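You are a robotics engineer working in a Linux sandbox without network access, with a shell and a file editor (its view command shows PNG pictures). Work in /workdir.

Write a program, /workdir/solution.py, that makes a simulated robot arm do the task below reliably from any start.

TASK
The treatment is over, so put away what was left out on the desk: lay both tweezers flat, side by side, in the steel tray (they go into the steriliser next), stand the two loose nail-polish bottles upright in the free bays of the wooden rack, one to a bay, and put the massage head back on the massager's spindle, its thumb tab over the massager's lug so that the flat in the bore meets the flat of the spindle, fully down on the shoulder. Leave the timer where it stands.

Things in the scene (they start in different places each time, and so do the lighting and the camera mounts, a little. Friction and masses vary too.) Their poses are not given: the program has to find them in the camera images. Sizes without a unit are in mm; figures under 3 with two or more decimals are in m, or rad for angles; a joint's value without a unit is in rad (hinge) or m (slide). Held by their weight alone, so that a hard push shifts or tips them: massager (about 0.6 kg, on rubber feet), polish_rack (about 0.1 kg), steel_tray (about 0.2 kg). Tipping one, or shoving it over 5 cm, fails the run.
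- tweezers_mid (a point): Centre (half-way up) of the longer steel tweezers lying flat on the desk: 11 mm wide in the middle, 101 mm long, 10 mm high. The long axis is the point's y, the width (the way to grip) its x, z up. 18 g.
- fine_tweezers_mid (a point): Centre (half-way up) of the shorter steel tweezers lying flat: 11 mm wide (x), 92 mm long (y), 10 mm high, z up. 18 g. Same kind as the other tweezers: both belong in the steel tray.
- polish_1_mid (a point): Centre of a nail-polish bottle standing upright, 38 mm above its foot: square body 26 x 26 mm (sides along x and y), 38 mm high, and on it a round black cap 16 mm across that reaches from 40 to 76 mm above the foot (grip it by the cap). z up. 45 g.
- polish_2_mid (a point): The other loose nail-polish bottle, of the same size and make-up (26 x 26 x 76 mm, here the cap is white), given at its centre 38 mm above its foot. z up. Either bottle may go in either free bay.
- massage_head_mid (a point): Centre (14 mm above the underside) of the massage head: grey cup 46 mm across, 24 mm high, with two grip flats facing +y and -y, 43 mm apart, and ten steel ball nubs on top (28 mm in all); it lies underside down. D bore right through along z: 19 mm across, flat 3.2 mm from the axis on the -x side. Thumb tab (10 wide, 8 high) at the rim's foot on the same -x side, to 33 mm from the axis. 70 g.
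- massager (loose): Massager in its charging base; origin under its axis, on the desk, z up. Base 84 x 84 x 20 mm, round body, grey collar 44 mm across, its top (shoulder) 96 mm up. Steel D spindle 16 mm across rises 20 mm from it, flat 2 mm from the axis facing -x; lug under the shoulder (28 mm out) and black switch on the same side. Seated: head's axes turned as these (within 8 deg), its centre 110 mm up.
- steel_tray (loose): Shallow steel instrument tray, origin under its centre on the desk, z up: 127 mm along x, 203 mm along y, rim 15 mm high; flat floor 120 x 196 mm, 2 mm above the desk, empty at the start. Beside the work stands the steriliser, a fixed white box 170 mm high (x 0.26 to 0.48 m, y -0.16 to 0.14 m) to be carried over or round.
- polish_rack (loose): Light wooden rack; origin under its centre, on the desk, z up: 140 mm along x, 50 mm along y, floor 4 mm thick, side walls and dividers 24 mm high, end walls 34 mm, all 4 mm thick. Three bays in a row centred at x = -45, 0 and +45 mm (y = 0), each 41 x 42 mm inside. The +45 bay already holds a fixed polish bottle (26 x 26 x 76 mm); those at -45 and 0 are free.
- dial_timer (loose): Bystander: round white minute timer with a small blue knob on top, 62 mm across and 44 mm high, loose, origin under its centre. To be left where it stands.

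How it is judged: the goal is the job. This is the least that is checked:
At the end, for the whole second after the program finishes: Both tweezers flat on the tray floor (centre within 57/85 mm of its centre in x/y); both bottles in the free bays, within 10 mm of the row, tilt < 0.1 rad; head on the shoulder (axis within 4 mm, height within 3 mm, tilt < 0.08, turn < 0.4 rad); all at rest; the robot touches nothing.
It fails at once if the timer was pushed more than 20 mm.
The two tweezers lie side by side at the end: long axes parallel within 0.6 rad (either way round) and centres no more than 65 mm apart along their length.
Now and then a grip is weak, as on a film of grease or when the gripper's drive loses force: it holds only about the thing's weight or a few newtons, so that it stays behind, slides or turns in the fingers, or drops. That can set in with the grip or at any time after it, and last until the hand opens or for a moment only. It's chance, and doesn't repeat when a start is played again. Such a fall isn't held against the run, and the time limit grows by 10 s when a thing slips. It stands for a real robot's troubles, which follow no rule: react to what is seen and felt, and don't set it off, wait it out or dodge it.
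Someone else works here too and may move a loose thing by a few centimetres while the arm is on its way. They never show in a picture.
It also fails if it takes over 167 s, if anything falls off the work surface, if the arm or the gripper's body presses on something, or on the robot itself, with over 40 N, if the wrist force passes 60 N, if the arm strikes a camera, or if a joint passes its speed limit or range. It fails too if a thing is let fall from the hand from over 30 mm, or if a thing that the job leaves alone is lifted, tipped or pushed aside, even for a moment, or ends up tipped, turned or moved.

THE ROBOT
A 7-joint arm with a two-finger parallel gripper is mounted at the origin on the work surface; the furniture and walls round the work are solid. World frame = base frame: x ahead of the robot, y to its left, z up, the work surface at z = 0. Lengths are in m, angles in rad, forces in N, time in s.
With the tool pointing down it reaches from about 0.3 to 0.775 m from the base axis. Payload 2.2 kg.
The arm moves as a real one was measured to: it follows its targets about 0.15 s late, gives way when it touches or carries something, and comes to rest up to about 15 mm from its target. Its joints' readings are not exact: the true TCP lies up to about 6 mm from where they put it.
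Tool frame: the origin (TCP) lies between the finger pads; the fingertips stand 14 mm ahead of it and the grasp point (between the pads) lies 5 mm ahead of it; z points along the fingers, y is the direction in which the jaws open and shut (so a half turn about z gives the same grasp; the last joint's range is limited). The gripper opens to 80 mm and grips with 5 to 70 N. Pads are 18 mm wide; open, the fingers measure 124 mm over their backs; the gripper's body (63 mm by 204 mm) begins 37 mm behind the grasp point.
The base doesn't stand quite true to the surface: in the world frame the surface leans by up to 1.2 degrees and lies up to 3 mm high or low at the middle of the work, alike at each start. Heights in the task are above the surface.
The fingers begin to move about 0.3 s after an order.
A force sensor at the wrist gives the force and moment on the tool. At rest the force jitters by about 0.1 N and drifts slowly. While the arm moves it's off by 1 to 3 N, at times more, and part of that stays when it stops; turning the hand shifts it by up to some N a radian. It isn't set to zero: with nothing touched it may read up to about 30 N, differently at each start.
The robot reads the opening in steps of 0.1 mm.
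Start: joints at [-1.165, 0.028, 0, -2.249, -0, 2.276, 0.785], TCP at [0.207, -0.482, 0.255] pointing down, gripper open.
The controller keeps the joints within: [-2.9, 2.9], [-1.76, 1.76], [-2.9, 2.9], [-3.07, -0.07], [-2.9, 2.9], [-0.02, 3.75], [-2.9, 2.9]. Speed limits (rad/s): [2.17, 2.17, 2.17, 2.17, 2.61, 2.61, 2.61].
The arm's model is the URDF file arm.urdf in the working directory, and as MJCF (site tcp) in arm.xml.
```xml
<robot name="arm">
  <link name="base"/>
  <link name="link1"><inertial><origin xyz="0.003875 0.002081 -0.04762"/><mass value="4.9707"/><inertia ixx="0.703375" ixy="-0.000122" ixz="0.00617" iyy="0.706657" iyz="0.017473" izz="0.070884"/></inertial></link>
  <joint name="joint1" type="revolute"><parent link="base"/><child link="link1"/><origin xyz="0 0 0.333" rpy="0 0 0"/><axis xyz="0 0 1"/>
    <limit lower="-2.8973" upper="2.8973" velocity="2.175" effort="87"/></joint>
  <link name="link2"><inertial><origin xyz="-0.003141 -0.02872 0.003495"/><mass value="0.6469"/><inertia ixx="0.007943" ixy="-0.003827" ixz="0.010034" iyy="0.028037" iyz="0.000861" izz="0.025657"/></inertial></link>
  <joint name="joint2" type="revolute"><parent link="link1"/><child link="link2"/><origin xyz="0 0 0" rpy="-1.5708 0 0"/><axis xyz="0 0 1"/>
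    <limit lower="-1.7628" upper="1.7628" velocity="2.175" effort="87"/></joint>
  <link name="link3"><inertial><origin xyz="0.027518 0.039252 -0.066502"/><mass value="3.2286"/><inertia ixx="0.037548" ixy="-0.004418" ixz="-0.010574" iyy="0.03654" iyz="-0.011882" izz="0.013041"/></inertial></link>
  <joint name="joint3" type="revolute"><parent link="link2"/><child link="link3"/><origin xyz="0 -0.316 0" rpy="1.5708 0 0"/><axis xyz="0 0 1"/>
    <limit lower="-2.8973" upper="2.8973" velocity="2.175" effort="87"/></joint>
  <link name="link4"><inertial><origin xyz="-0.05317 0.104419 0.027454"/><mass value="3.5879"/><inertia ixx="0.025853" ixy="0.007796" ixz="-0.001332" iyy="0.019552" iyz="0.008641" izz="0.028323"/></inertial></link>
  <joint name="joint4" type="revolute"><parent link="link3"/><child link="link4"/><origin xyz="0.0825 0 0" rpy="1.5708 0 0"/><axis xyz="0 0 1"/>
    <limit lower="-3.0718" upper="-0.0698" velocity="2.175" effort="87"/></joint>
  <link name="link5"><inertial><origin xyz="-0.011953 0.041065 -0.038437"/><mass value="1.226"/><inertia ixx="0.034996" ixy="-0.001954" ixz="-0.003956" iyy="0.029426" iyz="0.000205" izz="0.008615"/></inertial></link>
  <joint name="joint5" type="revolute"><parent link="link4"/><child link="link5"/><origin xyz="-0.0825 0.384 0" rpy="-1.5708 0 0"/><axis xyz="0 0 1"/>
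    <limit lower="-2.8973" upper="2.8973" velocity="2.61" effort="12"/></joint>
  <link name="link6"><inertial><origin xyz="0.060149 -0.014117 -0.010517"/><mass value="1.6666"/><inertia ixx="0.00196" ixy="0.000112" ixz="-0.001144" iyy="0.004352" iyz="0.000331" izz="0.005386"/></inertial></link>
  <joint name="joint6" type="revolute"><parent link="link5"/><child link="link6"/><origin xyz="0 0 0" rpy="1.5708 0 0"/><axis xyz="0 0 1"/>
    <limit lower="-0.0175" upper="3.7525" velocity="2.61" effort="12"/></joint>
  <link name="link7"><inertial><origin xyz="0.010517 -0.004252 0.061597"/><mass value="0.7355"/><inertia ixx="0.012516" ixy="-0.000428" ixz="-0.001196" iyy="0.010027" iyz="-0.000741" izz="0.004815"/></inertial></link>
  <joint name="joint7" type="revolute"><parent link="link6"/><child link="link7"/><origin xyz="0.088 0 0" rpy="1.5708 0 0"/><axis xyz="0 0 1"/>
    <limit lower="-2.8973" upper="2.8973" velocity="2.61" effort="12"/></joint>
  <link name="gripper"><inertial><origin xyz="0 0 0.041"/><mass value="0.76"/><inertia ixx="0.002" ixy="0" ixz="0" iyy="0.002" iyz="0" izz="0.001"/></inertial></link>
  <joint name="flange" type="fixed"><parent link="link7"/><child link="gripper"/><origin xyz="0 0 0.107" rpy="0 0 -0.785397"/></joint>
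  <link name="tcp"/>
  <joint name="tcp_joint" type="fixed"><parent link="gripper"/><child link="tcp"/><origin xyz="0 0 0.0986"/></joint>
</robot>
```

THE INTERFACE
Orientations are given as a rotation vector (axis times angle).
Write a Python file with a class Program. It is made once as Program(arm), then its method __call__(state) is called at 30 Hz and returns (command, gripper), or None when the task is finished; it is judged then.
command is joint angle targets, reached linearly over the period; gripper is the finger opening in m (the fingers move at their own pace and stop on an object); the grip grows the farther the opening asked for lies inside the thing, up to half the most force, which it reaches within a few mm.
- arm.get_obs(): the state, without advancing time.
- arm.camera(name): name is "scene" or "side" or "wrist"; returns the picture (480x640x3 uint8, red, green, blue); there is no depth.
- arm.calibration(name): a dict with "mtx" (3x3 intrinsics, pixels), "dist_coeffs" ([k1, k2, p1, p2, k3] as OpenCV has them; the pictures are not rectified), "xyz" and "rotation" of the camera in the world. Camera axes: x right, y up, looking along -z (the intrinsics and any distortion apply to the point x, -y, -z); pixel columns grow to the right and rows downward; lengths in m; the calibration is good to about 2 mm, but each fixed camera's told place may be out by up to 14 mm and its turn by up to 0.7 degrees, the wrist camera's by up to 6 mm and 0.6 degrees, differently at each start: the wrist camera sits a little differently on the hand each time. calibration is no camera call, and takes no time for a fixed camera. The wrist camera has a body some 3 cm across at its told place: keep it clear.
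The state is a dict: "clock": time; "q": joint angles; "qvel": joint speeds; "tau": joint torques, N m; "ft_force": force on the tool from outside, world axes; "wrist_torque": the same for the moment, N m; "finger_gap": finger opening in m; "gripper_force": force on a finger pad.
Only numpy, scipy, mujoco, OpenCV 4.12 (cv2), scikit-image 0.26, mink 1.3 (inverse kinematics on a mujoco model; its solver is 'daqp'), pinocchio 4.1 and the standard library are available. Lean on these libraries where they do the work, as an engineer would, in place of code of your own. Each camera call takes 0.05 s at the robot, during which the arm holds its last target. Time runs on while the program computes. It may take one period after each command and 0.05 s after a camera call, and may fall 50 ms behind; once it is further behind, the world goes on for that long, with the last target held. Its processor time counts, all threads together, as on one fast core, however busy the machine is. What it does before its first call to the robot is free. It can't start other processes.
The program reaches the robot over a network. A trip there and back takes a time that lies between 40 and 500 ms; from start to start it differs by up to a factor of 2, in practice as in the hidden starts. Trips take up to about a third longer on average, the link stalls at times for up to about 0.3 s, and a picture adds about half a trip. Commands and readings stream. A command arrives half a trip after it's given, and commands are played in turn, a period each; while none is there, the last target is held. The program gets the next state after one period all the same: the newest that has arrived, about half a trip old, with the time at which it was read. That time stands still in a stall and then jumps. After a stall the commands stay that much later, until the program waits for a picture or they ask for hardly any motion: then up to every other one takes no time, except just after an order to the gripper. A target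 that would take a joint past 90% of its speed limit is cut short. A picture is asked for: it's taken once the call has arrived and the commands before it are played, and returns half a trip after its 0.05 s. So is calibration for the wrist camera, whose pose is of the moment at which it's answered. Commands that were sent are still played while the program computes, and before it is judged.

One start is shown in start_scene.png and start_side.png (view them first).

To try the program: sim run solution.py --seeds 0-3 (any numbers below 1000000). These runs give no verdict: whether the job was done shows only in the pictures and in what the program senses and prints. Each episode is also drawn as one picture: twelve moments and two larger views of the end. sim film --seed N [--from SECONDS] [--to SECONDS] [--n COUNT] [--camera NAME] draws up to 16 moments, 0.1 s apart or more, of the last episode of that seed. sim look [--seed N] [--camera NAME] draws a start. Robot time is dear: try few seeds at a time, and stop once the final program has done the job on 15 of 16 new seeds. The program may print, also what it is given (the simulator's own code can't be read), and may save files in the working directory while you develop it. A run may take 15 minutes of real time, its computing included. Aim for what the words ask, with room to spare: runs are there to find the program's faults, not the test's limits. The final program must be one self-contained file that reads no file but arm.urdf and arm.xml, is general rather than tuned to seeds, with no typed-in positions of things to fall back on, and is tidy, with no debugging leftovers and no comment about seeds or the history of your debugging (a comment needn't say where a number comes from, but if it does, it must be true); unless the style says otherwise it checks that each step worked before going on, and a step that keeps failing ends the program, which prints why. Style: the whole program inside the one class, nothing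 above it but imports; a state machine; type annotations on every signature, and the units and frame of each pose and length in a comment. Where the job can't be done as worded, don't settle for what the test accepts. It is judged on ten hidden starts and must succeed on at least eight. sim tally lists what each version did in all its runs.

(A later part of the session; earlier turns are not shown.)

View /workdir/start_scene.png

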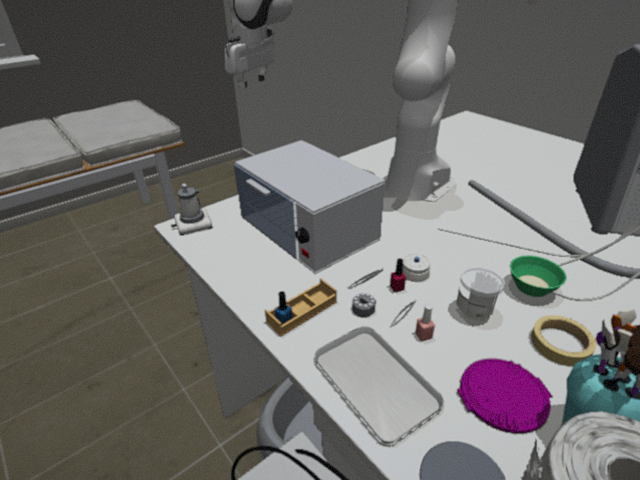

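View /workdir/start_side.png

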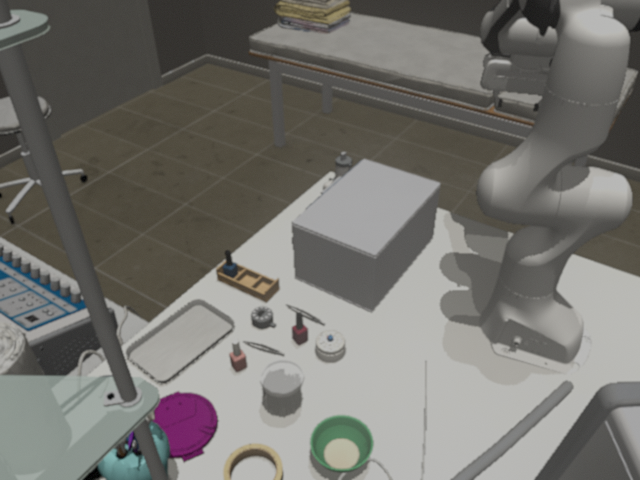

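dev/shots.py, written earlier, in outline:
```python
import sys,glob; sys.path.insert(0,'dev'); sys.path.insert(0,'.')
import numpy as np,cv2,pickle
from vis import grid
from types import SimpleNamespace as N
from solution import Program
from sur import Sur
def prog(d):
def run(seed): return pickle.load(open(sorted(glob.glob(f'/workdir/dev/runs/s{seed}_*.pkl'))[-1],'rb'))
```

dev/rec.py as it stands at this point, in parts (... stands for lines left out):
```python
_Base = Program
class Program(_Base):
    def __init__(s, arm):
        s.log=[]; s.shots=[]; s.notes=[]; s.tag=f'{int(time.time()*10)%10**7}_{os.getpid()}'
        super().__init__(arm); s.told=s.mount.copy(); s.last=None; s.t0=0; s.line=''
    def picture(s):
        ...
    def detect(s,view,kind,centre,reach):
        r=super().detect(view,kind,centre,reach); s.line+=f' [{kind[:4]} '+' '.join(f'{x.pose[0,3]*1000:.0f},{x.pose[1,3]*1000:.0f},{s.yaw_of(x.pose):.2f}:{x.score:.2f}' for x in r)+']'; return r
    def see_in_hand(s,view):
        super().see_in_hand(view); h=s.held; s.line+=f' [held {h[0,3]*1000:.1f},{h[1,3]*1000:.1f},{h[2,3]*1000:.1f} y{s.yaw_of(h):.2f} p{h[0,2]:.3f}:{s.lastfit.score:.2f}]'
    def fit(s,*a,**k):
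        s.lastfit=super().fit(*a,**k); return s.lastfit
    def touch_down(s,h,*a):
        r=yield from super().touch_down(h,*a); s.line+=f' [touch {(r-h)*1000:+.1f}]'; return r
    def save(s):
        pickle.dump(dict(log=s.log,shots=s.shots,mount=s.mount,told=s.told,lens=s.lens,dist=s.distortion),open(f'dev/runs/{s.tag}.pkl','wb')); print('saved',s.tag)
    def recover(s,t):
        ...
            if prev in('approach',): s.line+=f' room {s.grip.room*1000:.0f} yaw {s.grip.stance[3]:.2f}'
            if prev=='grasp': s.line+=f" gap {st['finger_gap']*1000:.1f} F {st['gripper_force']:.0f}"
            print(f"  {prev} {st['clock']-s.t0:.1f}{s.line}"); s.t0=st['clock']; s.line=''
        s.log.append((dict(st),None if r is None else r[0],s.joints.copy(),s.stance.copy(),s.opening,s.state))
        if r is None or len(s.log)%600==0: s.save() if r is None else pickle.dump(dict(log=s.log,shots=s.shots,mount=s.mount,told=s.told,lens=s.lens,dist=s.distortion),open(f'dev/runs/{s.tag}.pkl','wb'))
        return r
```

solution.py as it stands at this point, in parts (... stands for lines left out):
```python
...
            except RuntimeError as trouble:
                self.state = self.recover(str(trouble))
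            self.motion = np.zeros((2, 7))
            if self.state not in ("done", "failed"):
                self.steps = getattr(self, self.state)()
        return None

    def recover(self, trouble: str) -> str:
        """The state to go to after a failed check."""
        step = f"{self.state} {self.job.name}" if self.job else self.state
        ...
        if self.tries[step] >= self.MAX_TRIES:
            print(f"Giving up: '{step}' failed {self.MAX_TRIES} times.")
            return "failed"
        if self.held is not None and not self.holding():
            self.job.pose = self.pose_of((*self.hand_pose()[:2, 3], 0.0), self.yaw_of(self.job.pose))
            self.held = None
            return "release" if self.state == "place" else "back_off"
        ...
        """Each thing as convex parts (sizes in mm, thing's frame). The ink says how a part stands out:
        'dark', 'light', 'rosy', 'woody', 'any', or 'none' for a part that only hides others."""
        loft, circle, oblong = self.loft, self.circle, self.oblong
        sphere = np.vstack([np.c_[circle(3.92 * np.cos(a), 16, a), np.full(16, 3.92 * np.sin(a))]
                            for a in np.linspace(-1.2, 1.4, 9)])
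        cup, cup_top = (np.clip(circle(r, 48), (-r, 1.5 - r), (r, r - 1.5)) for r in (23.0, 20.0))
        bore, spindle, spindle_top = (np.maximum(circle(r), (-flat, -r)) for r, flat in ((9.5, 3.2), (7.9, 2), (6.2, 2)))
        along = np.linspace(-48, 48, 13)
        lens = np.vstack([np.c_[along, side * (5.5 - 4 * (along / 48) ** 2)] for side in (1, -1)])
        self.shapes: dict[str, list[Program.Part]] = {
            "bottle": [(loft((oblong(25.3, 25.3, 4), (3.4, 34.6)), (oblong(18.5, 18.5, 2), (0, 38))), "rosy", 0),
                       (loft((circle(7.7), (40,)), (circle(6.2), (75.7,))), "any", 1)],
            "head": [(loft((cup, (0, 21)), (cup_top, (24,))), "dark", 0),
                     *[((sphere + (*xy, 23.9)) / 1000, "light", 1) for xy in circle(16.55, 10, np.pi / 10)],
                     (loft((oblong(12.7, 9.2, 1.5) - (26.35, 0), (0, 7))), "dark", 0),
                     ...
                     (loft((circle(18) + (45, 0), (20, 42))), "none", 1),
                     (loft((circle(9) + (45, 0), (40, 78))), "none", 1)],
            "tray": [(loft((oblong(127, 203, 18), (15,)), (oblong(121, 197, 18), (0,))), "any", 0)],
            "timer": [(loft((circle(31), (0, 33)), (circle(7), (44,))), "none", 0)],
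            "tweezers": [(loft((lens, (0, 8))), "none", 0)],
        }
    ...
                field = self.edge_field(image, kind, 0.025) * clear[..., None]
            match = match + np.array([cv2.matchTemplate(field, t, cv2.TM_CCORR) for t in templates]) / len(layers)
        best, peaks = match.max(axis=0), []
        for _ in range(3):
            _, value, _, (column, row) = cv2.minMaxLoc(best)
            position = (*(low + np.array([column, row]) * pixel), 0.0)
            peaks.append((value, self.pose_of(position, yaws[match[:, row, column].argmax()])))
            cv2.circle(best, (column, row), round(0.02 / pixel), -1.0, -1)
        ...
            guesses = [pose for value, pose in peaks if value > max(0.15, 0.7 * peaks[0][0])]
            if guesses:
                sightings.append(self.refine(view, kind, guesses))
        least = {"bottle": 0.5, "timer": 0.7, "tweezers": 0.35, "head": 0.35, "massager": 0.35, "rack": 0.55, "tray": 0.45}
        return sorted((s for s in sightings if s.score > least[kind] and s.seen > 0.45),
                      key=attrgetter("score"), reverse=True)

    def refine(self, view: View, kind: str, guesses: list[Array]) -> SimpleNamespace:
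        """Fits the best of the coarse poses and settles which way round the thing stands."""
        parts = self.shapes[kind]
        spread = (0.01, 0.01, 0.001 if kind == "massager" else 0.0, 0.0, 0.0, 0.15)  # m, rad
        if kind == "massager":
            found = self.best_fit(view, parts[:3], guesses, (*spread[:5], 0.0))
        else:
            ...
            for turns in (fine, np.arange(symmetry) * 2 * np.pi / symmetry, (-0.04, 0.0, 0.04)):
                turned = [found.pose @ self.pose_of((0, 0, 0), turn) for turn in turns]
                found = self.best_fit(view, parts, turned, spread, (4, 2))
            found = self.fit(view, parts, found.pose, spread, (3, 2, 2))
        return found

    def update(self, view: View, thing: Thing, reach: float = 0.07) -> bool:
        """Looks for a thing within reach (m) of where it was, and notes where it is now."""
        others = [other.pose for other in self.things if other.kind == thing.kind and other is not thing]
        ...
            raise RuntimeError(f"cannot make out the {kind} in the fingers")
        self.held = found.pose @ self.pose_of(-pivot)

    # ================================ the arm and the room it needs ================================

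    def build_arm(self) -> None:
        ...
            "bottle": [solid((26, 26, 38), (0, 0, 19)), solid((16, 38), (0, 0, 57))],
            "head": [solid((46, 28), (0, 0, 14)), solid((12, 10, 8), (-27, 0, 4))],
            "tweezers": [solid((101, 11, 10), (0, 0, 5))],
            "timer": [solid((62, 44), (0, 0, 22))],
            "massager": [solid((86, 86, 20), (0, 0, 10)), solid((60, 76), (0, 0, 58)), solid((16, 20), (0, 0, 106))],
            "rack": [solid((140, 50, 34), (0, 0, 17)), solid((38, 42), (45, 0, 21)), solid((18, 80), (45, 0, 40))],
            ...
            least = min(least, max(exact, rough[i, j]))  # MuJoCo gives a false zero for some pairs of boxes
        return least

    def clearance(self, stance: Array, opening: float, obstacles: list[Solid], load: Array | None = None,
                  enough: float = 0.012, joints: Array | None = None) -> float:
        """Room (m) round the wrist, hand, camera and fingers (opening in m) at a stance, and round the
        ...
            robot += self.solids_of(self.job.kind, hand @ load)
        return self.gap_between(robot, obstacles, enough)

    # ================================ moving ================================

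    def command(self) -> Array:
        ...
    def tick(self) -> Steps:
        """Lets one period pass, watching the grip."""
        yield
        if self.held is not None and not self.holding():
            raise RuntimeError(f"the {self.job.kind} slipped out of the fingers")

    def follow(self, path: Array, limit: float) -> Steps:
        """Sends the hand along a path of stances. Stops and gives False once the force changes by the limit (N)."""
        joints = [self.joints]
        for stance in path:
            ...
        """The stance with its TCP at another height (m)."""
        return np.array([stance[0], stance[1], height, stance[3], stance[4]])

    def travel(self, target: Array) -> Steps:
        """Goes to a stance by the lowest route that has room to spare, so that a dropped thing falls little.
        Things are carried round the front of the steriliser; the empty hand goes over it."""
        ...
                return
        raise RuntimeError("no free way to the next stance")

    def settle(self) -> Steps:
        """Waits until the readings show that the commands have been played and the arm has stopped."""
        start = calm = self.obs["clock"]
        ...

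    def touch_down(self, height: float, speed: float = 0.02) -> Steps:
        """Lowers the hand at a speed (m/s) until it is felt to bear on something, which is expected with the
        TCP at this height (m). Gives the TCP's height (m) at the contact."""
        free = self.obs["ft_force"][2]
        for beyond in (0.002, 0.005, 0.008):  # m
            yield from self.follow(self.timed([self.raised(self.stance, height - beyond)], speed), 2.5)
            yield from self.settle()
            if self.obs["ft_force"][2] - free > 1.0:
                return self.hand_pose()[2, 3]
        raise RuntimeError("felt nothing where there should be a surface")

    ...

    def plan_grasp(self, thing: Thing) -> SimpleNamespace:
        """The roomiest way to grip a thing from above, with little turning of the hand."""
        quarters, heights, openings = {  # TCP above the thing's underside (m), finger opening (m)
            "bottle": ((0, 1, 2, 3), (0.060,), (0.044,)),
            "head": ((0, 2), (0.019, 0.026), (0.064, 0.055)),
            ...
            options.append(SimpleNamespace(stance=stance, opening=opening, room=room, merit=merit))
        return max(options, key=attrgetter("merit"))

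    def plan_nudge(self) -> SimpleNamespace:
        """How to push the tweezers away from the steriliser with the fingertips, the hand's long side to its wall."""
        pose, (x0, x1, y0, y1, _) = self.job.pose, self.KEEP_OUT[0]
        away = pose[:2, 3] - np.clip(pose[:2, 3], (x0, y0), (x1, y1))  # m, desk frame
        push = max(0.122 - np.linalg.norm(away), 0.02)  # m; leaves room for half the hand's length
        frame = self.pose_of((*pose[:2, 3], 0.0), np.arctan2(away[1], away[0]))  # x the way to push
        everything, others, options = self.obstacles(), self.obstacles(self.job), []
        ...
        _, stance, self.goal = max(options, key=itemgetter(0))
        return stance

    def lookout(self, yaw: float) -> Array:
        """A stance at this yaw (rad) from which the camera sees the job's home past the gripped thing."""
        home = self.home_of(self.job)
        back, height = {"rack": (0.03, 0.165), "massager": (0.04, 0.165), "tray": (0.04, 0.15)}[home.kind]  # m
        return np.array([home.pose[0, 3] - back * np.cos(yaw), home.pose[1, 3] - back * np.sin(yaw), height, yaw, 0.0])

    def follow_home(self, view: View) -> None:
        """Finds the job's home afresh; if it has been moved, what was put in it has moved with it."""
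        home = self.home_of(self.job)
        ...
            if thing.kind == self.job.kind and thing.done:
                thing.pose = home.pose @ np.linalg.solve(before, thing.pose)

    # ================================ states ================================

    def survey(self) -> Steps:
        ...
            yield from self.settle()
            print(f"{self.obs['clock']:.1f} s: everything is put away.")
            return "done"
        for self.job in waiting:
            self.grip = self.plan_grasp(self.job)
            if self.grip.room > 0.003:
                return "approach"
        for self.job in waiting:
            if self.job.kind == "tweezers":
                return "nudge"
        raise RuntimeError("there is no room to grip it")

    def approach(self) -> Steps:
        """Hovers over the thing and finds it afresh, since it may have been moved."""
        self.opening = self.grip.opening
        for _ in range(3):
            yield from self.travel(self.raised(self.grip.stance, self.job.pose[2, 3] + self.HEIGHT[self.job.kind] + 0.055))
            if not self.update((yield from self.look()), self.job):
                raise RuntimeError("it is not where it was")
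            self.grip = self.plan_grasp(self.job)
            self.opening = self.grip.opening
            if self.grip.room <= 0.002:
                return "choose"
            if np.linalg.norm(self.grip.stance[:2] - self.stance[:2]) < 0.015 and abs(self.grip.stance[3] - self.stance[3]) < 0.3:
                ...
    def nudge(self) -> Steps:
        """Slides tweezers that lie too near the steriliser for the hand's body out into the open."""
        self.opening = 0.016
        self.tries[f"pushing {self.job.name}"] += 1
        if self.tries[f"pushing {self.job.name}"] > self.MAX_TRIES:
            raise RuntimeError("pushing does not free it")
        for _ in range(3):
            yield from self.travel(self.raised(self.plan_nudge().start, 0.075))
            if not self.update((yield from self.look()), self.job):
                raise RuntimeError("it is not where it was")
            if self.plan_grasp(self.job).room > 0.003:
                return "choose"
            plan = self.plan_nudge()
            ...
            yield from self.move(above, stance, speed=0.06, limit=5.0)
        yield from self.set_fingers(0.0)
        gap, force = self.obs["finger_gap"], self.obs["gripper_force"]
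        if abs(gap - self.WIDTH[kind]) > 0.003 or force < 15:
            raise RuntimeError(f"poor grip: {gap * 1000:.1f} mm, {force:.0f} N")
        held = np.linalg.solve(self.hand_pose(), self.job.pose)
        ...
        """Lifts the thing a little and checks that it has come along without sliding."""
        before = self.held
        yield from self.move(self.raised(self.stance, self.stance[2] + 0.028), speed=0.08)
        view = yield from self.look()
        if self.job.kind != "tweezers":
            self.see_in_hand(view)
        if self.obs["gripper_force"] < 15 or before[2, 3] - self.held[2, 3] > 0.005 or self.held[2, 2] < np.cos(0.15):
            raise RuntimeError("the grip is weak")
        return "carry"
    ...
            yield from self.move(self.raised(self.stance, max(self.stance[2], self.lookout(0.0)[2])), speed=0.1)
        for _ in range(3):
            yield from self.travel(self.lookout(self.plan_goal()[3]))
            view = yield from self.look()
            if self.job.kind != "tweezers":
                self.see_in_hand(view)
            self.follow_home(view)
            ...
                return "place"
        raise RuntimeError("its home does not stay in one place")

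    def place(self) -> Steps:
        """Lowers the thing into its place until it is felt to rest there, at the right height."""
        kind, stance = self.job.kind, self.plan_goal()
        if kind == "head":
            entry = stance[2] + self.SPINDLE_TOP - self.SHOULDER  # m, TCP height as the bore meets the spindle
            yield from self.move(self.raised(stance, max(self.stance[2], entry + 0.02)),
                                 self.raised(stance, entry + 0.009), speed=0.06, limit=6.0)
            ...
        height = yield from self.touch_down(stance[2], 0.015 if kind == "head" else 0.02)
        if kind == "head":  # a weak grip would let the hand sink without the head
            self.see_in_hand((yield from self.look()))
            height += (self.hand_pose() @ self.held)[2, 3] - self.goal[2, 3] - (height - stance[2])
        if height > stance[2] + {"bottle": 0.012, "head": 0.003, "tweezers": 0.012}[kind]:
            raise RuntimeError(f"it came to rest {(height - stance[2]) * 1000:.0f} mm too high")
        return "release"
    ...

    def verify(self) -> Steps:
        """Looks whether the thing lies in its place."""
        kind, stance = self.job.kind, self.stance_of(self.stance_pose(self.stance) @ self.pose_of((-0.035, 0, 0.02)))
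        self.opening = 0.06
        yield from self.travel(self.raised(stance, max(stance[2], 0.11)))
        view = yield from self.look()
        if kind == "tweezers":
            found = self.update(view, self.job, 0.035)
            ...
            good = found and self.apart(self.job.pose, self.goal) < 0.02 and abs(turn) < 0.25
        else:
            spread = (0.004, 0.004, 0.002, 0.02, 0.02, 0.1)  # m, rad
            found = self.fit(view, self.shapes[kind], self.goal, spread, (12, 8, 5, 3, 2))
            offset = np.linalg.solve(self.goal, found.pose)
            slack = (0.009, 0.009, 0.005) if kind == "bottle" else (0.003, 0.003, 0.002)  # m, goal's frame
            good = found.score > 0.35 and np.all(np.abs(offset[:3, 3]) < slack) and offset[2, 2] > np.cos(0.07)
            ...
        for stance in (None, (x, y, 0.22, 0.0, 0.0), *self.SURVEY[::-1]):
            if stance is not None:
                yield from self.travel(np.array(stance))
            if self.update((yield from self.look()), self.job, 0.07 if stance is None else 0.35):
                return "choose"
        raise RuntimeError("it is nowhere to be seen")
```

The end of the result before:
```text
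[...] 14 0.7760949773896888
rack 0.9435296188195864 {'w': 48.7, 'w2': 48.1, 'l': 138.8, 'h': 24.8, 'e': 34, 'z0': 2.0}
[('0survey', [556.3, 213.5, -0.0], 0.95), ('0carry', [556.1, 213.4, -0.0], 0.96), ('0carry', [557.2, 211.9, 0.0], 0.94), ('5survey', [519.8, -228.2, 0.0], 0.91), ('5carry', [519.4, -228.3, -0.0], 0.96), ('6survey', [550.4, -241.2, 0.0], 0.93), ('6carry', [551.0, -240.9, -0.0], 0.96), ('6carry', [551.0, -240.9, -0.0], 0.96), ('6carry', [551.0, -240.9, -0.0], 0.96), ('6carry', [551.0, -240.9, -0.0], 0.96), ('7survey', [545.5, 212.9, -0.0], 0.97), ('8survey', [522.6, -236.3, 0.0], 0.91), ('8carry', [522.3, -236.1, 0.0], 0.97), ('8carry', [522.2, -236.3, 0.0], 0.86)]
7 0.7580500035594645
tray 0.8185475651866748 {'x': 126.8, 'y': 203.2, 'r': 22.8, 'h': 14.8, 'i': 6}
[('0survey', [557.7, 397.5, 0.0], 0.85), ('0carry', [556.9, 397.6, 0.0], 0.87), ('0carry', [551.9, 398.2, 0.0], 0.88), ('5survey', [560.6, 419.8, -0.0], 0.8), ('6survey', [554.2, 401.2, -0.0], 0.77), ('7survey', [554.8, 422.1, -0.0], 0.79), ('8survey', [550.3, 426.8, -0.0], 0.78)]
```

```bash
cd /workdir && python - <<'E'
s=open('solution.py').read()
def rep(a,b):
    global s
    assert s.count(a)==1,(s.count(a),a)
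    s=s.replace(a,b)
def cut(a,b,new):
    global s
    i=s.index(a); j=s.index(b,i); s=s[:i]+new+s[j:]
cut("        sphere = np.vstack","        along = np.linspace",'''        sphere = np.vstack([np.c_[circle(3.65 * np.cos(a), 16, a), np.full(16, 3.65 * np.sin(a))]
                            for a in np.linspace(-1.4, 1.4, 11)])
        cup = np.clip(circle(23.0, 48), (-23.0, -21.6), (23.0, 21.6))
        bore, spindle, spindle_top = (np.maximum(circle(r), (-flat, -r)) for r, flat in ((9.5, 3.2), (7.9, 2), (6.2, 2)))
''')
cut('''            "head": [(loft((cup''','''            "timer": [(loft''','''            "head": [(loft((cup, (0.7, 21.3)), (circle(19.3), (24,))), "dark", 0),
                     *[((sphere + (*xy, 24.7)) / 1000, "light", 1) for xy in circle(16.5, 10, np.pi / 10)],
                     (loft((oblong(12.7, 9.2, 1.5) - (26.35, 0), (0, 7))), "dark", 0),
                     (loft((bore, (23.7,))), "any", 2)],
            "massager": [(loft((circle(21.95, 16), (88.3, 96))), "dark", 0),
                         (loft((circle(30.95, 16), (21, 28))), "dark", 1),
                         (loft((circle(21.2), (28, 88)), (circle(23.7), (60,))), "any", 2),
                         (loft((oblong(84, 84, 8.8), (6.2, 14))), "any", 3),
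                         (loft((oblong(8.4, 8, 1) - (24.2, 0), (88, 93.7))), "dark", 0),
                         (loft((spindle, (96, 115)), (spindle_top, (116,))), "any", 4),
                         (loft((oblong(13.7, 7) + (48.85, 0), (7.3, 12.6))), "dark", 5)],
            "rack": [(loft((oblong(136, 48.7), (2, 24.7))), "woody", 0),
                     *[(loft((oblong(4, 48.1) + (x, 0), (2, 34))), "woody", 0) for x in (-67.4, 67.4)],
                     (loft((circle(18) + (45, 0), (20, 42))), "none", 1),
                     (loft((circle(9) + (45, 0), (40, 78))), "none", 1)],
            "tray": [(loft((oblong(127, 203, 23), (15,)), (oblong(121, 197, 23), (0,))), "any", 0)],
''')
rep('''    BAYS = (''','''    LEAST_SCORE = {"bottle": 0.5, "timer": 0.7, "tweezers": 0.6, "head": 0.38, "massager": 0.45, "rack": 0.6, "tray": 0.55}
    FIRM = 15.0               # N on a pad; a sound grip gives 35
    BAYS = (''')
cut("        least = {\"bottle\"","    def refine",'''        clutter = np.array(self.KEEP_OUT)
        sightings = [s for s in sightings if s.score > self.LEAST_SCORE[kind] and s.seen > 0.45 and not
                     np.all((s.pose[:2, 3] > clutter[:, 0:4:2]) & (s.pose[:2, 3] < clutter[:, 1:4:2] - 0.015), axis=1).any()]
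        return sorted(sightings, key=attrgetter("score"), reverse=True)

''')
rep('''        spread = (0.01, 0.01, 0.001 if kind == "massager" else 0.0, 0.0, 0.0, 0.15)  # m, rad
''','''        spread = (0.01, 0.01, 0.0, 0.0, 0.0, 0.15)  # m, rad
''')
rep('''            found = self.fit(view, parts, found.pose, spread, (3, 2, 2))
        return found
''','''            if kind == "massager":  # let it lean, so that the camera's own small tilt does not displace the spindle
                spread = (0.01, 0.01, 0.0005, 0.006, 0.006, 0.15)
            found = self.fit(view, parts, found.pose, spread, (3, 2, 2))
        return found
''')
cut("    def update(","    # ================================ the arm and",'''    def update(self, view: View, thing: Thing, reach: float = 0.07, strictness: float = 1.0) -> bool:
        """Looks for a thing within reach (m) of where it was, and notes where it is now."""
        mates = [other.pose for other in self.things if other.kind == thing.kind and other is not thing]
        for sighting in self.detect(view, thing.kind, thing.pose[:3, 3], reach):
            if sighting.score < strictness * self.LEAST_SCORE[thing.kind]:
                break
            if any(self.apart(sighting.pose, pose) < 0.02 for pose in mates):
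                continue
            before, thing.pose = thing.pose, sighting.pose
            if thing.kind == "tray" and before[:2, 0] @ thing.pose[:2, 0] < 0:  # it looks the same either way round
                thing.pose = thing.pose @ self.pose_of((0, 0, 0), np.pi)
            for content in self.things:
                if content.done and self.HOME[content.kind] == thing.kind:
                    content.pose = thing.pose @ np.linalg.solve(before, content.pose)
            return True
        return False

    def update_neighbours(self, view: View) -> None:
        """Checks on the other things that are in full view, as any of them may have been moved."""
        for thing in self.things:
            points = self.placed(thing.pose, np.vstack([part[0] for part in self.shapes[thing.kind]]))
            pixels = self.project(view, points)
            shown = np.all((pixels > 0) & (pixels < (640, 480)), axis=1)
            for hull in view.fingers:
                shown &= ~self.within(hull, pixels, 0.0)
            if thing is not self.job and not thing.done and shown.mean() > 0.9:
                self.update(view, thing, 0.055, 1.3)

    def see_in_hand(self, view: View) -> None:
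        """Measures how the gripped bottle or head sits between the pads, as it may have slid or turned."""
        kind = self.job.kind
        pivot = np.linalg.inv(self.held)[:3] @ (0.0, 0.0, -0.005, 1.0)  # m: grasp point in the thing's frame
        parts = [(points - pivot, ink, material) for points, ink, material in self.shapes[kind]]
        local = SimpleNamespace(camera=self.mount, tones=view.tones, hidden=view.fingers)  # in the hand frame
        before = self.held @ self.pose_of(pivot)
        firm = (0.002, 0.001, 0.0002, 0.005, 0.01, 0.03)  # m, rad: how far out it may be if nothing slid
        found = self.fit(local, parts, self.sweep(local, parts, before, (0.003, 0.001, 0.0), 0.0005), firm, (4, 3, 2, 2))
        slides = np.arange(-0.012, 0.03, 0.004) if kind == "bottle" else np.arange(-0.008, 0.017, 0.003)  # m
        guesses = [self.pose_of(before[:3, 3] - (0, 0, slide), (0, turn, 0)) @ self.pose_of(-before[:3, 3]) @ before
                   for slide in slides for turn in ((0.0,) if found.score > 0.7 else (-0.3, -0.15, 0.0, 0.15, 0.3))]
        loose = (0.001, 0.001, 0.004, 0.01, 0.08, 0.05)
        slid = self.fit(local, parts, self.best_fit(local, parts, guesses, loose, (6, 3)).pose, loose, (3, 2, 2))
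        if slid.score > found.score + 0.12:
            found = slid
        if found.score < 0.35:
            raise RuntimeError(f"cannot make out the {kind} in the fingers")
        self.held = found.pose @ self.pose_of(-pivot)

''')
rep('''"timer": [solid((62, 44), (0, 0, 22))],''','''"timer": [solid((62, 40), (0, 0, 20)), solid((16, 44), (0, 0, 22))],''')
cut("    def clearance(","    # ================================ moving",'''    def robot_solids(self, joints: Array, opening: float, load: Array | None) -> list[Solid]:
        """Wrist, hand, camera and fingers at these joint angles (rad) and this opening (m), and the job's
        thing too if its pose in the hand frame is given as the load."""
        hand = self.hand_at(joints)
        local = [self.solid((63, 204, 67), (0, 0, 65.5)), self.solid((36, 36), self.mount[:3, 3] * 1000)]  # mm, hand frame
        for side in (1, -1):
            local += [self.solid((19, 15, 24), (0, side * (500 * opening + 7.5), -2)),
                      self.solid((21, 24, 22), (0, side * (500 * opening + 12), 21))]
        robot = [(hand @ pose, size, form) for pose, size, form in local]
        for link in ("link5", "link6", "link7"):
            body = self.data.body(link)
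            robot += self.solids_of(link, self.in_desk_frame(body.xpos, body.xmat))
        return robot if load is None else robot + self.solids_of(self.job.kind, hand @ load)

    def reaches(self, joints: Array, stance: Array) -> bool:
        """Whether these joint angles (rad) bring the hand to the stance."""
        return np.abs(self.hand_at(joints) - self.stance_pose(stance)).max() < 0.002

    def clearance(self, stance: Array, opening: float, obstacles: list[Solid], load: Array | None = None) -> float:
        """Room (m, up to 12 mm) round the robot at a stance and opening (m); -1 if it cannot get there."""
        joints = self.solve(stance)
        if not self.reaches(joints, stance):
            return -1.0
        return self.gap_between(self.robot_solids(joints, opening, load), obstacles, 0.012)

''')
rep('''            raise RuntimeError(f"the {self.job.kind} slipped out of the fingers")
''','''            raise RuntimeError(f"the {self.job.kind} slipped out of the fingers")
        if self.state == "lift" and self.obs["gripper_force"] < self.FIRM:
            raise RuntimeError("the grip has gone weak")
''')
cut("    def travel(","    def settle(",'''    def vantage(self, stance: Array) -> Array:
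        """The stance, raised if need be until there is room all round the robot."""
        obstacles = self.obstacles(None if self.held is None else self.job)
        while stance[2] < 0.26 and self.clearance(stance, max(self.opening, self.obs["finger_gap"]), obstacles, self.held) < 0.011:
            stance = self.raised(stance, stance[2] + 0.01)
        return stance

    def is_free(self, path: Array, obstacles: list[Solid], margin: float) -> bool:
        """Whether a path of stances keeps a margin (m) from the obstacles. Where one of its ends has less
        room than that, the room has to grow as the hand moves sideways from that end."""
        opening, joints = max(self.opening, self.obs["finger_gap"]), self.joints
        ends = [(end, self.gap_between(self.robot_solids(self.solve(end), opening, self.held), obstacles, 0.03))
                for end in path[[0, -1]]]
        for stance in path[2::2]:
            joints = self.solve(stance, joints)
            needed = min(margin, *(room - 0.002 + 0.3 * np.linalg.norm((stance - end)[[0, 1, 3]] * (1, 1, 0.03))
                                   for end, room in ends))
            room = self.gap_between(self.robot_solids(joints, opening, self.held), obstacles, 0.03)
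            if room < needed or not self.reaches(joints, stance):
                return False
        return True

    def travel(self, target: Array) -> Steps:
        """Goes to a stance by the lowest route that has room to spare, so that a dropped thing falls little.
        Things are carried round the front of the steriliser; the empty hand goes over it."""
        start, loaded = self.stance, self.held is not None
        speed = 0.25 if loaded else 0.3  # m/s
        obstacles = self.obstacles(self.job if loaded else None)
        tall = [(pose, size + (0.025, 0.025 * bool(size[2]), 0.0), form)  # widened, as they may have been moved unseen
                for pose, size, form in obstacles[len(self.fixtures):] if pose[2, 3] > 0.035]
        _, _, y0, y1, _ = self.KEEP_OUT[0]
        corners = [np.array([self.LANE_X, y, 0.0, 0.0, 0.0]) for y in (y0 - 0.03, y1 + 0.03)
                   if loaded and (start[1] - y) * (target[1] - y) < 0 and abs(start[1] - target[1]) > 0.25]
        corners = corners if start[1] < target[1] else corners[::-1]
        routes = [] if corners else [[target]]
        for height in np.arange(max(start[2], target[2]), 0.32, 0.02):
            first, last = (corners or [target])[0], (corners or [start])[-1]
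            for share in (0.3, 0.0):  # climbing while under way, or on the spot
                level = [start + share * (first - start), *corners, target + share * (last - target)]
                routes.append([*(self.raised(stance, height) for stance in level), target])
        for wary, route in product((bool(tall), False), routes):
            path = self.timed(route, speed)
            if self.is_free(path, obstacles, 0.02) and (not wary or self.is_free(path, tall, 0.008)):
                yield from self.move(*route, speed=speed)
                return
        raise RuntimeError("no free way to the next stance")

''')
rep('''        TCP at this height (m). Gives the TCP's height (m) at the contact."""''','''        TCP at this height (m). Gives the TCP's height (m) at the contact. A weakly gripped thing slides
        in the fingers instead, and cannot be felt."""''')
rep('''            if self.obs["ft_force"][2] - free > 1.0:
''','''            sliding = beyond > 0.002 and self.held is not None and self.obs["gripper_force"] < self.FIRM
            if self.obs["ft_force"][2] - free > 1.0 or sliding:
''')
cut("        quarters, heights, openings = {","    def plan_nudge",'''        # TCP along the thing's x and above its underside (m), hand's yaw on the thing (rad), opening (m); best first
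        shifts, heights, turns, openings = {
            "bottle": ((0.0,), (0.060,), (0.0,), (0.044, 0.034)),
            "head": ((0.0, 0.005, -0.005), (0.019, 0.026), (0.0,), (0.064, 0.055)),
            "tweezers": ((0.0, 0.01, -0.01), (self.TIP,), (0.0, 0.2, -0.2), (0.036, 0.026))}[thing.kind]
        obstacles, home, options = self.obstacles(thing), self.home_of(thing), []
        for quarter in range(0, 4, 1 if thing.kind == "bottle" else 2):
            for shift, height, turn, opening in product(shifts, heights, turns, openings):
                in_thing = self.pose_of((shift, 0, height), quarter * np.pi / 2 + turn)
                stance = self.stance_of(thing.pose @ in_thing)
                room = self.clearance(stance, opening, obstacles)
                if thing.kind == "head":  # the flat fixes how the hand must stand at the massager too
                    seated = self.stance_of(home.pose @ self.pose_of((0, 0, self.SHOULDER)) @ in_thing)
                    room = min(room, self.clearance(seated, 0.055, self.obstacles(thing, home)) + 0.015)
                compromise = 0.5 * abs(shift) + 0.015 * abs(turn) + 0.3 * (height - heights[0] + openings[0] - opening)
                merit = min(room, 0.008) - 0.001 * abs(stance[3] - self.stance[3]) - compromise - 0.01 * (room < 0.003)
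                options.append(SimpleNamespace(stance=stance, opening=opening, room=room, merit=merit))
                if room > 0.008:
                    break
        return max(options, key=attrgetter("merit"))

    def off_steriliser(self, thing: Thing) -> Array:
        """The way (m; x, y in the desk frame) from the nearest point of the steriliser to a thing's centre."""
        x0, x1, y0, y1, _ = self.KEEP_OUT[0]
        return thing.pose[:2, 3] - np.clip(thing.pose[:2, 3], (x0, y0), (x1, y1))

''')
rep('''        pose, (x0, x1, y0, y1, _) = self.job.pose, self.KEEP_OUT[0]
        away = pose[:2, 3] - np.clip(pose[:2, 3], (x0, y0), (x1, y1))  # m, desk frame
''','''        pose, away = self.job.pose, self.off_steriliser(self.job)
''')
cut("    def lookout(","    # ================================ states",'''    def lookout(self, yaw: float) -> Array:
        """A stance at this yaw (rad) from which the camera sees the job's home past the gripped thing."""
        home = self.home_of(self.job)
        back, height = {"rack": (0.03, 0.165), "massager": (0.035, 0.16), "tray": (0.04, 0.15)}[home.kind]  # m
        return self.vantage(np.array([*(home.pose[:2, 3] - back * np.array([np.cos(yaw), np.sin(yaw)])), height, yaw, 0.0]))

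''')
cut("        for self.job in waiting:\n            self.grip","    def approach",'''        for least in (0.003, 0.0005):  # m of room
            for self.job in waiting:
                self.grip = self.plan_grasp(self.job)
                if self.grip.room > least:
                    return "approach"
            for self.job in waiting:
                if self.job.kind == "tweezers" and np.linalg.norm(self.off_steriliser(self.job)) < 0.112:
                    return "nudge"
        raise RuntimeError("there is no room to grip it")

    def hover(self, stance: Array) -> Steps:
        """Goes to a stance above the job's thing and finds it afresh, since it may have been moved."""
        yield from self.travel(stance)
        view = yield from self.look()
        if not self.update(view, self.job):
            raise RuntimeError("it is not where it was")
        self.update_neighbours(view)

''')
cut('''        """Hovers over the thing and finds''',"            self.grip = self.plan_grasp",'''        """Brings the hand straight above the thing, ready to grip it."""
        self.opening = self.grip.opening
        for _ in range(3):
            yield from self.hover(self.raised(self.grip.stance, self.job.pose[2, 3] + self.HEIGHT[self.job.kind] + 0.055))
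''')
rep("            if self.grip.room <= 0.002:","            if self.grip.room <= 0.0005:")
cut("        self.tries[f\"pushing","            if self.plan_grasp(self.job).room",'''        for _ in range(3):
            yield from self.hover(self.raised(self.plan_nudge().start, 0.075))
''')
rep('''            if self.state not in ("done", "failed"):
                self.steps = getattr(self, self.state)()
''','''            if self.state in ("approach", "nudge") and not self.count_try(f"get at {self.job.name}", 2 * self.MAX_TRIES):
                self.state = "failed"
            if self.state not in ("done", "failed"):
                self.steps = getattr(self, self.state)()
''')
cut("    def recover(","        if self.held is not None and not self.holding():\n            self.job.pose",'''    def count_try(self, step: str, most: int) -> bool:
        """Counts a try at a step; False, with the reason printed, once there have been too many."""
        self.tries[step] += 1
        if self.tries[step] >= most:
            print(f"Giving up: '{step}' keeps failing.")
        return self.tries[step] < most

    def recover(self, trouble: str) -> str:
        """The state to go to after a failed check."""
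        step = f"{self.state} {self.job.name}" if self.job else self.state
        print(f"{self.obs['clock']:.1f} s, {step}: {trouble}")
        if not self.count_try(step, self.MAX_TRIES):
            return "failed"
''')
rep("or force < 15:","or force < self.FIRM:")
cut('''        if self.obs["gripper_force"] < 15 or before''',"    def place(",'''        if before[2, 3] - self.held[2, 3] > 0.005 or self.held[2, 2] < np.cos(0.15):
            raise RuntimeError("it has slid in the fingers")
        return "carry"

    def put_back(self) -> Steps:
        """Sets a badly held thing down where it came from, to grip it anew."""
        yield from self.follow(self.timed([self.grip.stance], 0.035), 3.0)
        yield from self.settle()
        self.held = None
        return "back_off"

    def carry(self) -> Steps:
        """Brings the thing over its home, and looks at both."""
        home = self.home_of(self.job)
        if self.apart(self.hand_pose(), self.goal) < 0.02:  # after a failed try: straight up and out
            yield from self.move(self.raised(self.stance, max(self.stance[2], 0.15)), speed=0.06)
        for _ in range(3):
            yield from self.travel(self.lookout(self.plan_goal()[3]))
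            view = yield from self.look()
            if self.job.kind != "tweezers":
                self.see_in_hand(view)
            if not (self.update(view, home) or self.update(view, home, 0.15)):
                raise RuntimeError(f"cannot see the {home.kind}")
            if np.linalg.norm(self.lookout(self.stance[3])[:2] - self.stance[:2]) < 0.015:
                return "place"
        raise RuntimeError("its home does not stay in one place")

''')
rep('''            entry = stance[2] +''','''            probe = (0.0, 0.0, 0.0009, -0.0009)[self.tries["place head"]]  # m, the way the camera sees worst
            stance[:2] += probe * np.array([np.cos(stance[3]), np.sin(stance[3])])
            entry = stance[2] +''')
rep('''            height += (self.hand_pose() @ self.held)[2, 3] - self.goal[2, 3] - (height - stance[2])
''','''            height = stance[2] + (self.hand_pose() @ self.held)[2, 3] - self.goal[2, 3]
''')
rep('''        kind, stance = self.job.kind, self.stance_of(self.stance_pose(self.stance) @ self.pose_of((-0.035, 0, 0.02)))
        self.opening = 0.06
        yield from self.travel(self.raised(stance, max(stance[2], 0.11)))
''','''        kind, stance = self.job.kind, self.stance_of(self.stance_pose(self.stance) @ self.pose_of((-0.02, 0, 0.02)))
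        self.opening = 0.06
        yield from self.travel(self.vantage(self.raised(stance, max(stance[2], 0.09))))
''')
rep('''            found = self.fit(view, self.shapes[kind], self.goal, spread, (12, 8, 5, 3, 2))
''','''            guess = self.sweep(view, self.shapes[kind], self.goal, (0.009, 0.009, 0.0), 0.0008)
            found = self.fit(view, self.shapes[kind], guess, spread, (5, 3, 2, 2))
''')
rep('''            if self.update((yield from self.look()), self.job, 0.07 if stance is None else 0.35):
''','''            view = yield from self.look()
            if self.update(view, self.job) or self.update(view, self.job, 0.45, 1.2):
''')
open('solution.py','w').write(s)
r=open('dev/rec.py').read()
r=r.replace("s.line+=f' [held {h[0,3]*1000:.1f},{h[1,3]*1000:.1f},{h[2,3]*1000:.1f} y{s.yaw_of(h):.2f} p{h[0,2]:.3f}:{s.lastfit.score:.2f}]'","s.line+=f' [held {h[0,3]*1000:.1f},{h[1,3]*1000:.1f},{h[2,3]*1000:.1f} y{s.yaw_of(h):.2f} p{h[0,2]:.3f}:{s.lastfit.score:.2f}]'")
r=r.replace("len(s.log)%600==0","len(s.log)%150==0").replace("s.tag=f'{int(time.time()*10)%10**7}_{os.getpid()}'","s.tag=f'{int(time.time()*10)%10**7}_{os.getpid()}'; print('saved',s.tag)")
r=r.replace("    def save(s):","""    def update_neighbours(s,v):
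        l=s.line; b=[t.pose for t in s.things]; super().update_neighbours(v); s.line=l+''.join(f' <{t.name} moved {s.apart(t.pose,p)*1000:.0f}>' for t,p in zip(s.things,b) if s.apart(t.pose,p)>.004)
    def save(s):""")
r=r.replace("        s.log.append(","        if s.held is not None and (st['gripper_force']<15)!=getattr(s,'weak',False): s.weak=st['gripper_force']<15; print(f\"  ** force {st['gripper_force']:.1f} at {st['clock']:.1f} in {s.state}\")\n        if s.held is None: s.weak=False\n        s.log.append(")
open('dev/rec.py','w').write(r)
E
OMP_NUM_THREADS=1 python dev/t3.py
cat > dev/t6.py <<'E'
import sys,time; sys.path.insert(0,'dev')
from shots import *
for seed in map(int,sys.argv[1:]):
    d=run(seed); P=prog(d)
    for s in d['shots']:
        v=restore(P,s)
        if s['held'] is not None and P.job.kind!='tweezers':
            fits=[]; f0=P.fit
            def f(*a,**k): r=f0(*a,**k); fits.append(r); return r
            P.fit=f; t=time.time()
            try: P.see_in_hand(v)
            except RuntimeError as e: print(e)
            del P.fit
            print(seed,s['state'],s['job'],s['held'][:3,3]*1000,'->',P.held[:3,3]*1000,round(P.held[0,2],3),f'firm {fits[0].score:.2f} slid {fits[-1].score:.2f}',(fits[-1].pose-fits[0].pose)[:3,3]*1000,round(time.time()-t,2))
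        if s['state'] in('approach','nudge'):
            b=[t.pose for t in P.things]; t0=time.time(); P.update_neighbours(v); print(seed,'   neighbours',round(time.time()-t0,2),[(t.name,round(P.apart(t.pose,p)*1000,1)) for t,p in zip(P.things,b) if t.pose is not p])
E
OMP_NUM_THREADS=1 python dev/t6.py 0 5 7 8
```

```text
init 0.03531241416931152 [ 0.078 -0.01   0.079] [ 0.214 -0.48   0.258 -1.183  0.024]
bottle2 [ 0.444  0.278  0.06  -0.29   0.   ] 0.044 0.012 0.006
   goal [0.511 0.218 0.064 1.471 0.   ] 0.012
   route [[0.444, 0.278, 0.165, -0.29, 0.0], [0.553, 0.184, 0.165, 1.471, 0.0], [0.553, 0.184, 0.165, 1.471, 0.0]] 2.033333333333333
   plan time 0.06
bottle1 [0.405 0.395 0.06  0.2   0.   ] 0.044 0.012 0.004
   goal [ 0.556  0.214  0.064 -0.1    0.   ] 0.012
   route [[0.441, 0.341, 0.165, 0.11, 0.0], [0.49, 0.27, 0.165, -0.01, 0.0], [0.526, 0.217, 0.165, -0.1, 0.0]] 1.4666666666666666
   plan time 0.061
head [0.35  0.274 0.026 0.12  0.   ] 0.064 0.0046 0.06
   goal [ 0.544 -0.229  0.122  0.19   0.   ] 0.011999999946059737
   route [[0.35, 0.274, 0.18, 0.12, 0.0], [0.555, 0.168, 0.18, 0.0, 0.0], [0.555, -0.19, 0.18, 0.0, 0.0], [0.51, -0.236, 0.18, 0.19, 0.0], [0.51, -0.236, 0.16, 0.19, 0.0]] 3.6333333333333333
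   plan time 0.159
tweezers2 [ 0.389  0.33   0.014 -0.17   0.   ] 0.036 0.012 0.006
   goal [0.572 0.398 0.016 1.461 0.   ] 0.012
   route [[0.549, 0.36, 0.15, 1.461, 0.0]] 1.5333333333333334
   plan time 0.034
tweezers1 [ 0.377  0.214  0.014 -0.03   0.   ] 0.036 -0.0269 0.038
  nudge [0.377 0.18  0.019 1.571 0.16 ] [0.377 0.245 0.019 1.571 0.   ] 0.004846371308080208 0.02212381362915039
   [ 0.377  0.26   0.014 -0.     0.   ] 0.008991142047242369
   goal [0.534 0.402 0.016 1.461 0.   ] 0.00600000040856482
   route [[0.549, 0.36, 0.15, 1.461, 0.0]] 1.3666666666666667
   plan time 0.031
bottle2 [ 0.396  0.393  0.06  -0.29   0.   ] 0.044 0.012 0.004
   goal [ 0.52  -0.234  0.064 -1.571  0.   ] 0.012
   route [[0.444, 0.326, 0.205, -0.203, 0.0], [0.555, 0.168, 0.205, 0.0, 0.0], [0.555, -0.19, 0.205, 0.0, 0.0], [0.562, -0.2, 0.205, -1.1, 0.0], [0.565, -0.204, 0.165, -1.571, 0.0]] 4.2
   plan time 0.132
bottle1 [0.351 0.273 0.06  0.29  0.   ] 0.044 0.012 0.006
   goal [ 0.565 -0.234  0.064  0.     0.   ] 0.012
   route [[0.351, 0.273, 0.205, 0.29, 0.0], [0.555, 0.168, 0.205, 0.0, 0.0], [0.555, -0.19, 0.205, 0.0, 0.0], [0.535, -0.234, 0.205, 0.0, 0.0], [0.535, -0.234, 0.165, 0.0, 0.0]] 3.6333333333333333
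   plan time 0.112
head [0.447 0.269 0.019 3.002 0.   ] 0.064 0.0093 0.024
   goal [0.543 0.214 0.115 2.852 0.   ] 0.003648190664963958
   route [[0.447, 0.269, 0.16, 3.002, 0.0], [0.577, 0.204, 0.16, 2.852, 0.0], [0.577, 0.204, 0.16, 2.852, 0.0]] 1.5
   plan time 0.041
tweezers2 [0.387 0.333 0.014 3.402 0.   ] 0.036 0.0083 0.002
   goal [0.566 0.405 0.016 1.461 0.   ] 0.012
   route [[0.543, 0.367, 0.15, 1.461, 0.0]] 1.6
   plan time 0.033
tweezers1 [0.383 0.203 0.014 3.092 0.   ] 0.036 -0.0384 0.037
  nudge [0.383 0.177 0.019 1.571 0.16 ] [0.383 0.245 0.019 1.571 0.   ] 0.005063558356218974 0.022543907165527344
   [0.383 0.26  0.014 3.142 0.   ] 0.009435754894263708
   goal [0.528 0.409 0.016 1.461 0.   ] 0.006000000392386045
   route [[0.543, 0.367, 0.15, 1.461, 0.0]] 1.5
   plan time 0.032
0    neighbours 0.18 [('bottle 2', 1.3), ('tweezers 1', 1.1), ('tweezers 2', 3.2)]
0 lift bottle 1 [  0.05   0.   -59.49] -> [  0.39  -0.58 -58.79] -0.022 firm 0.80 slid 0.96 [-0.59  0.23  0.68] 0.05
0 carry bottle 1 [  0.58  -0.47 -58.38] -> [  0.62  -0.38 -58.36] -0.018 firm 0.96 slid 0.98 [0.43 0.   0.55] 0.05
0    neighbours 0.24 [('head', 0.3), ('tweezers 1', 2.2), ('tweezers 2', 2.5)]
0 lift bottle 2 [  0.13   0.   -59.52] -> [  0.73  -0.21 -59.52] -0.005 firm 0.85 slid 0.95 [-0.62  0.12 -0.04] 0.03
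0 carry bottle 2 [  1.01  -0.12 -59.4 ] -> [  0.95  -0.17 -59.4 ] -0.017 firm 0.93 slid 0.95 [-0.34  0.03 -0.43] 0.03
0    neighbours 0.09 [('tweezers 1', 1.1), ('tweezers 2', 1.1)]
0 lift head [ -0.13   0.   -18.29] -> [ -0.42  -0.16 -18.36] 0.006 firm 0.54 slid 0.55 [-0.23  0.09 -0.31] 0.34
0 carry head [ -0.85  -0.06 -18.49] -> [ -0.51  -0.02 -18.55] 0.006 firm 0.55 slid 0.59 [-0.18 -0.01 -0.25] 0.32
0 place head [ -0.9    0.06 -18.62] -> [ -0.45  -0.03 -18.64] 0.003 firm 0.47 slid 0.49 [-0.2   0.03 -0.12] 0.33
0    neighbours 0.04 [('tweezers 1', 0.7)]
0    neighbours 0.05 [('tweezers 1', 1.4)]
0    neighbours 0.0 []
0    neighbours 0.0 []
5    neighbours 0.1 [('timer', 0.9), ('tweezers 1', 1.1), ('tweezers 2', 0.7)]
5 lift bottle 1 [  0.38   0.   -60.09] -> [  0.53  -0.07 -60.05] -0.007 firm 0.79 slid 0.81 [-0.35 -0.03 -0.05] 0.03
5 carry bottle 1 [  0.73  -0.08 -59.9 ] -> [  0.79  -0.12 -59.91] -0.014 firm 0.80 slid 0.81 [-0.22  0.   -0.3 ] 0.03
7    neighbours 0.14 [('tweezers 1', 4.5), ('tweezers 2', 2.1)]
7 lift bottle 1 [ -0.26   0.   -60.  ] -> [ -0.86   0.22 -86.54] -0.008 firm 0.21 slid 0.87 [ -2.35   0.02 -26.54] 0.11
8    neighbours 0.17 [('bottle 2', 0.5), ('tweezers 1', 19.9), ('tweezers 2', 2.1)]
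8 lift bottle 1 [  0.41   0.   -60.07] -> [  0.73   0.07 -60.08] -0.0 firm 0.79 slid 0.81 [-0.38 -0.02 -0.52] 0.05
8 carry bottle 1 [  0.52   0.12 -60.54] -> [  0.5    0.06 -60.52] -0.001 firm 0.80 slid 0.82 [ 0.31 -0.24  0.67] 0.05
8    neighbours 0.35 [('head', 0.4), ('tweezers 1', 16.9), ('tweezers 2', 3.5)]
8 lift bottle 2 [  0.19   0.   -60.19] -> [  0.63   0.24 -60.18] -0.007 firm 0.84 slid 0.93 [-0.71 -0.16 -0.68] 0.05
8 carry bottle 2 [  0.7    0.17 -60.51] -> [  0.79   0.34 -60.51] -0.018 firm 0.90 slid 0.94 [-0.32 -0.09 -0.36] 0.05
8    neighbours 0.07 [('tweezers 1', 16.1)]
8    neighbours 0.13 [('tweezers 1', 16.9), ('tweezers 2', 6.8)]
8 lift head [ -0.28   0.   -18.95] -> [ -0.27  -0.1  -19.03] 0.011 firm 0.78 slid 0.79 [-0.22  0.03 -0.27] 0.13
8 carry head [ -1.26   0.14 -20.32] -> [ -0.82   0.06 -20.18] -0.0 firm 0.72 slid 0.79 [ 0.48 -0.1   0.69] 0.09
8 place head [ -1.27   0.17 -20.45] -> [ -0.92   0.22 -20.3 ] -0.002 firm 0.69 slid 0.80 [ 0.68 -0.11  0.99] 0.55
8 carry head [ -1.24   0.31 -20.32] -> [ -0.88   0.22 -20.16] -0.0 firm 0.73 slid 0.79 [ 0.44 -0.08  0.6 ] 0.14
8 place head [ -1.31   0.35 -20.42] -> [ -0.82   0.06 -20.27] -0.003 firm 0.70 slid 0.78 [ 0.61 -0.11  0.83] 0.56
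8 carry head [ -1.13   0.14 -20.34] -> [ -0.81   0.04 -20.21] -0.002 firm 0.72 slid 0.79 [ 0.5  -0.08  0.73] 0.14
8 place head [ -1.28   0.2  -20.47] -> [ -0.92   0.21 -20.32] -0.004 firm 0.68 slid 0.79 [ 0.58 -0.1   0.8 ] 0.47
8 carry head [ -1.26   0.31 -20.37] -> [ -0.9    0.21 -20.21] -0.001 firm 0.71 slid 0.79 [ 0.48 -0.09  0.67] 0.09
8 place head [ -1.32   0.34 -20.41] -> [ -0.83   0.07 -20.27] -0.003 firm 0.69 slid 0.77 [ 0.59 -0.12  0.8 ] 0.32
```

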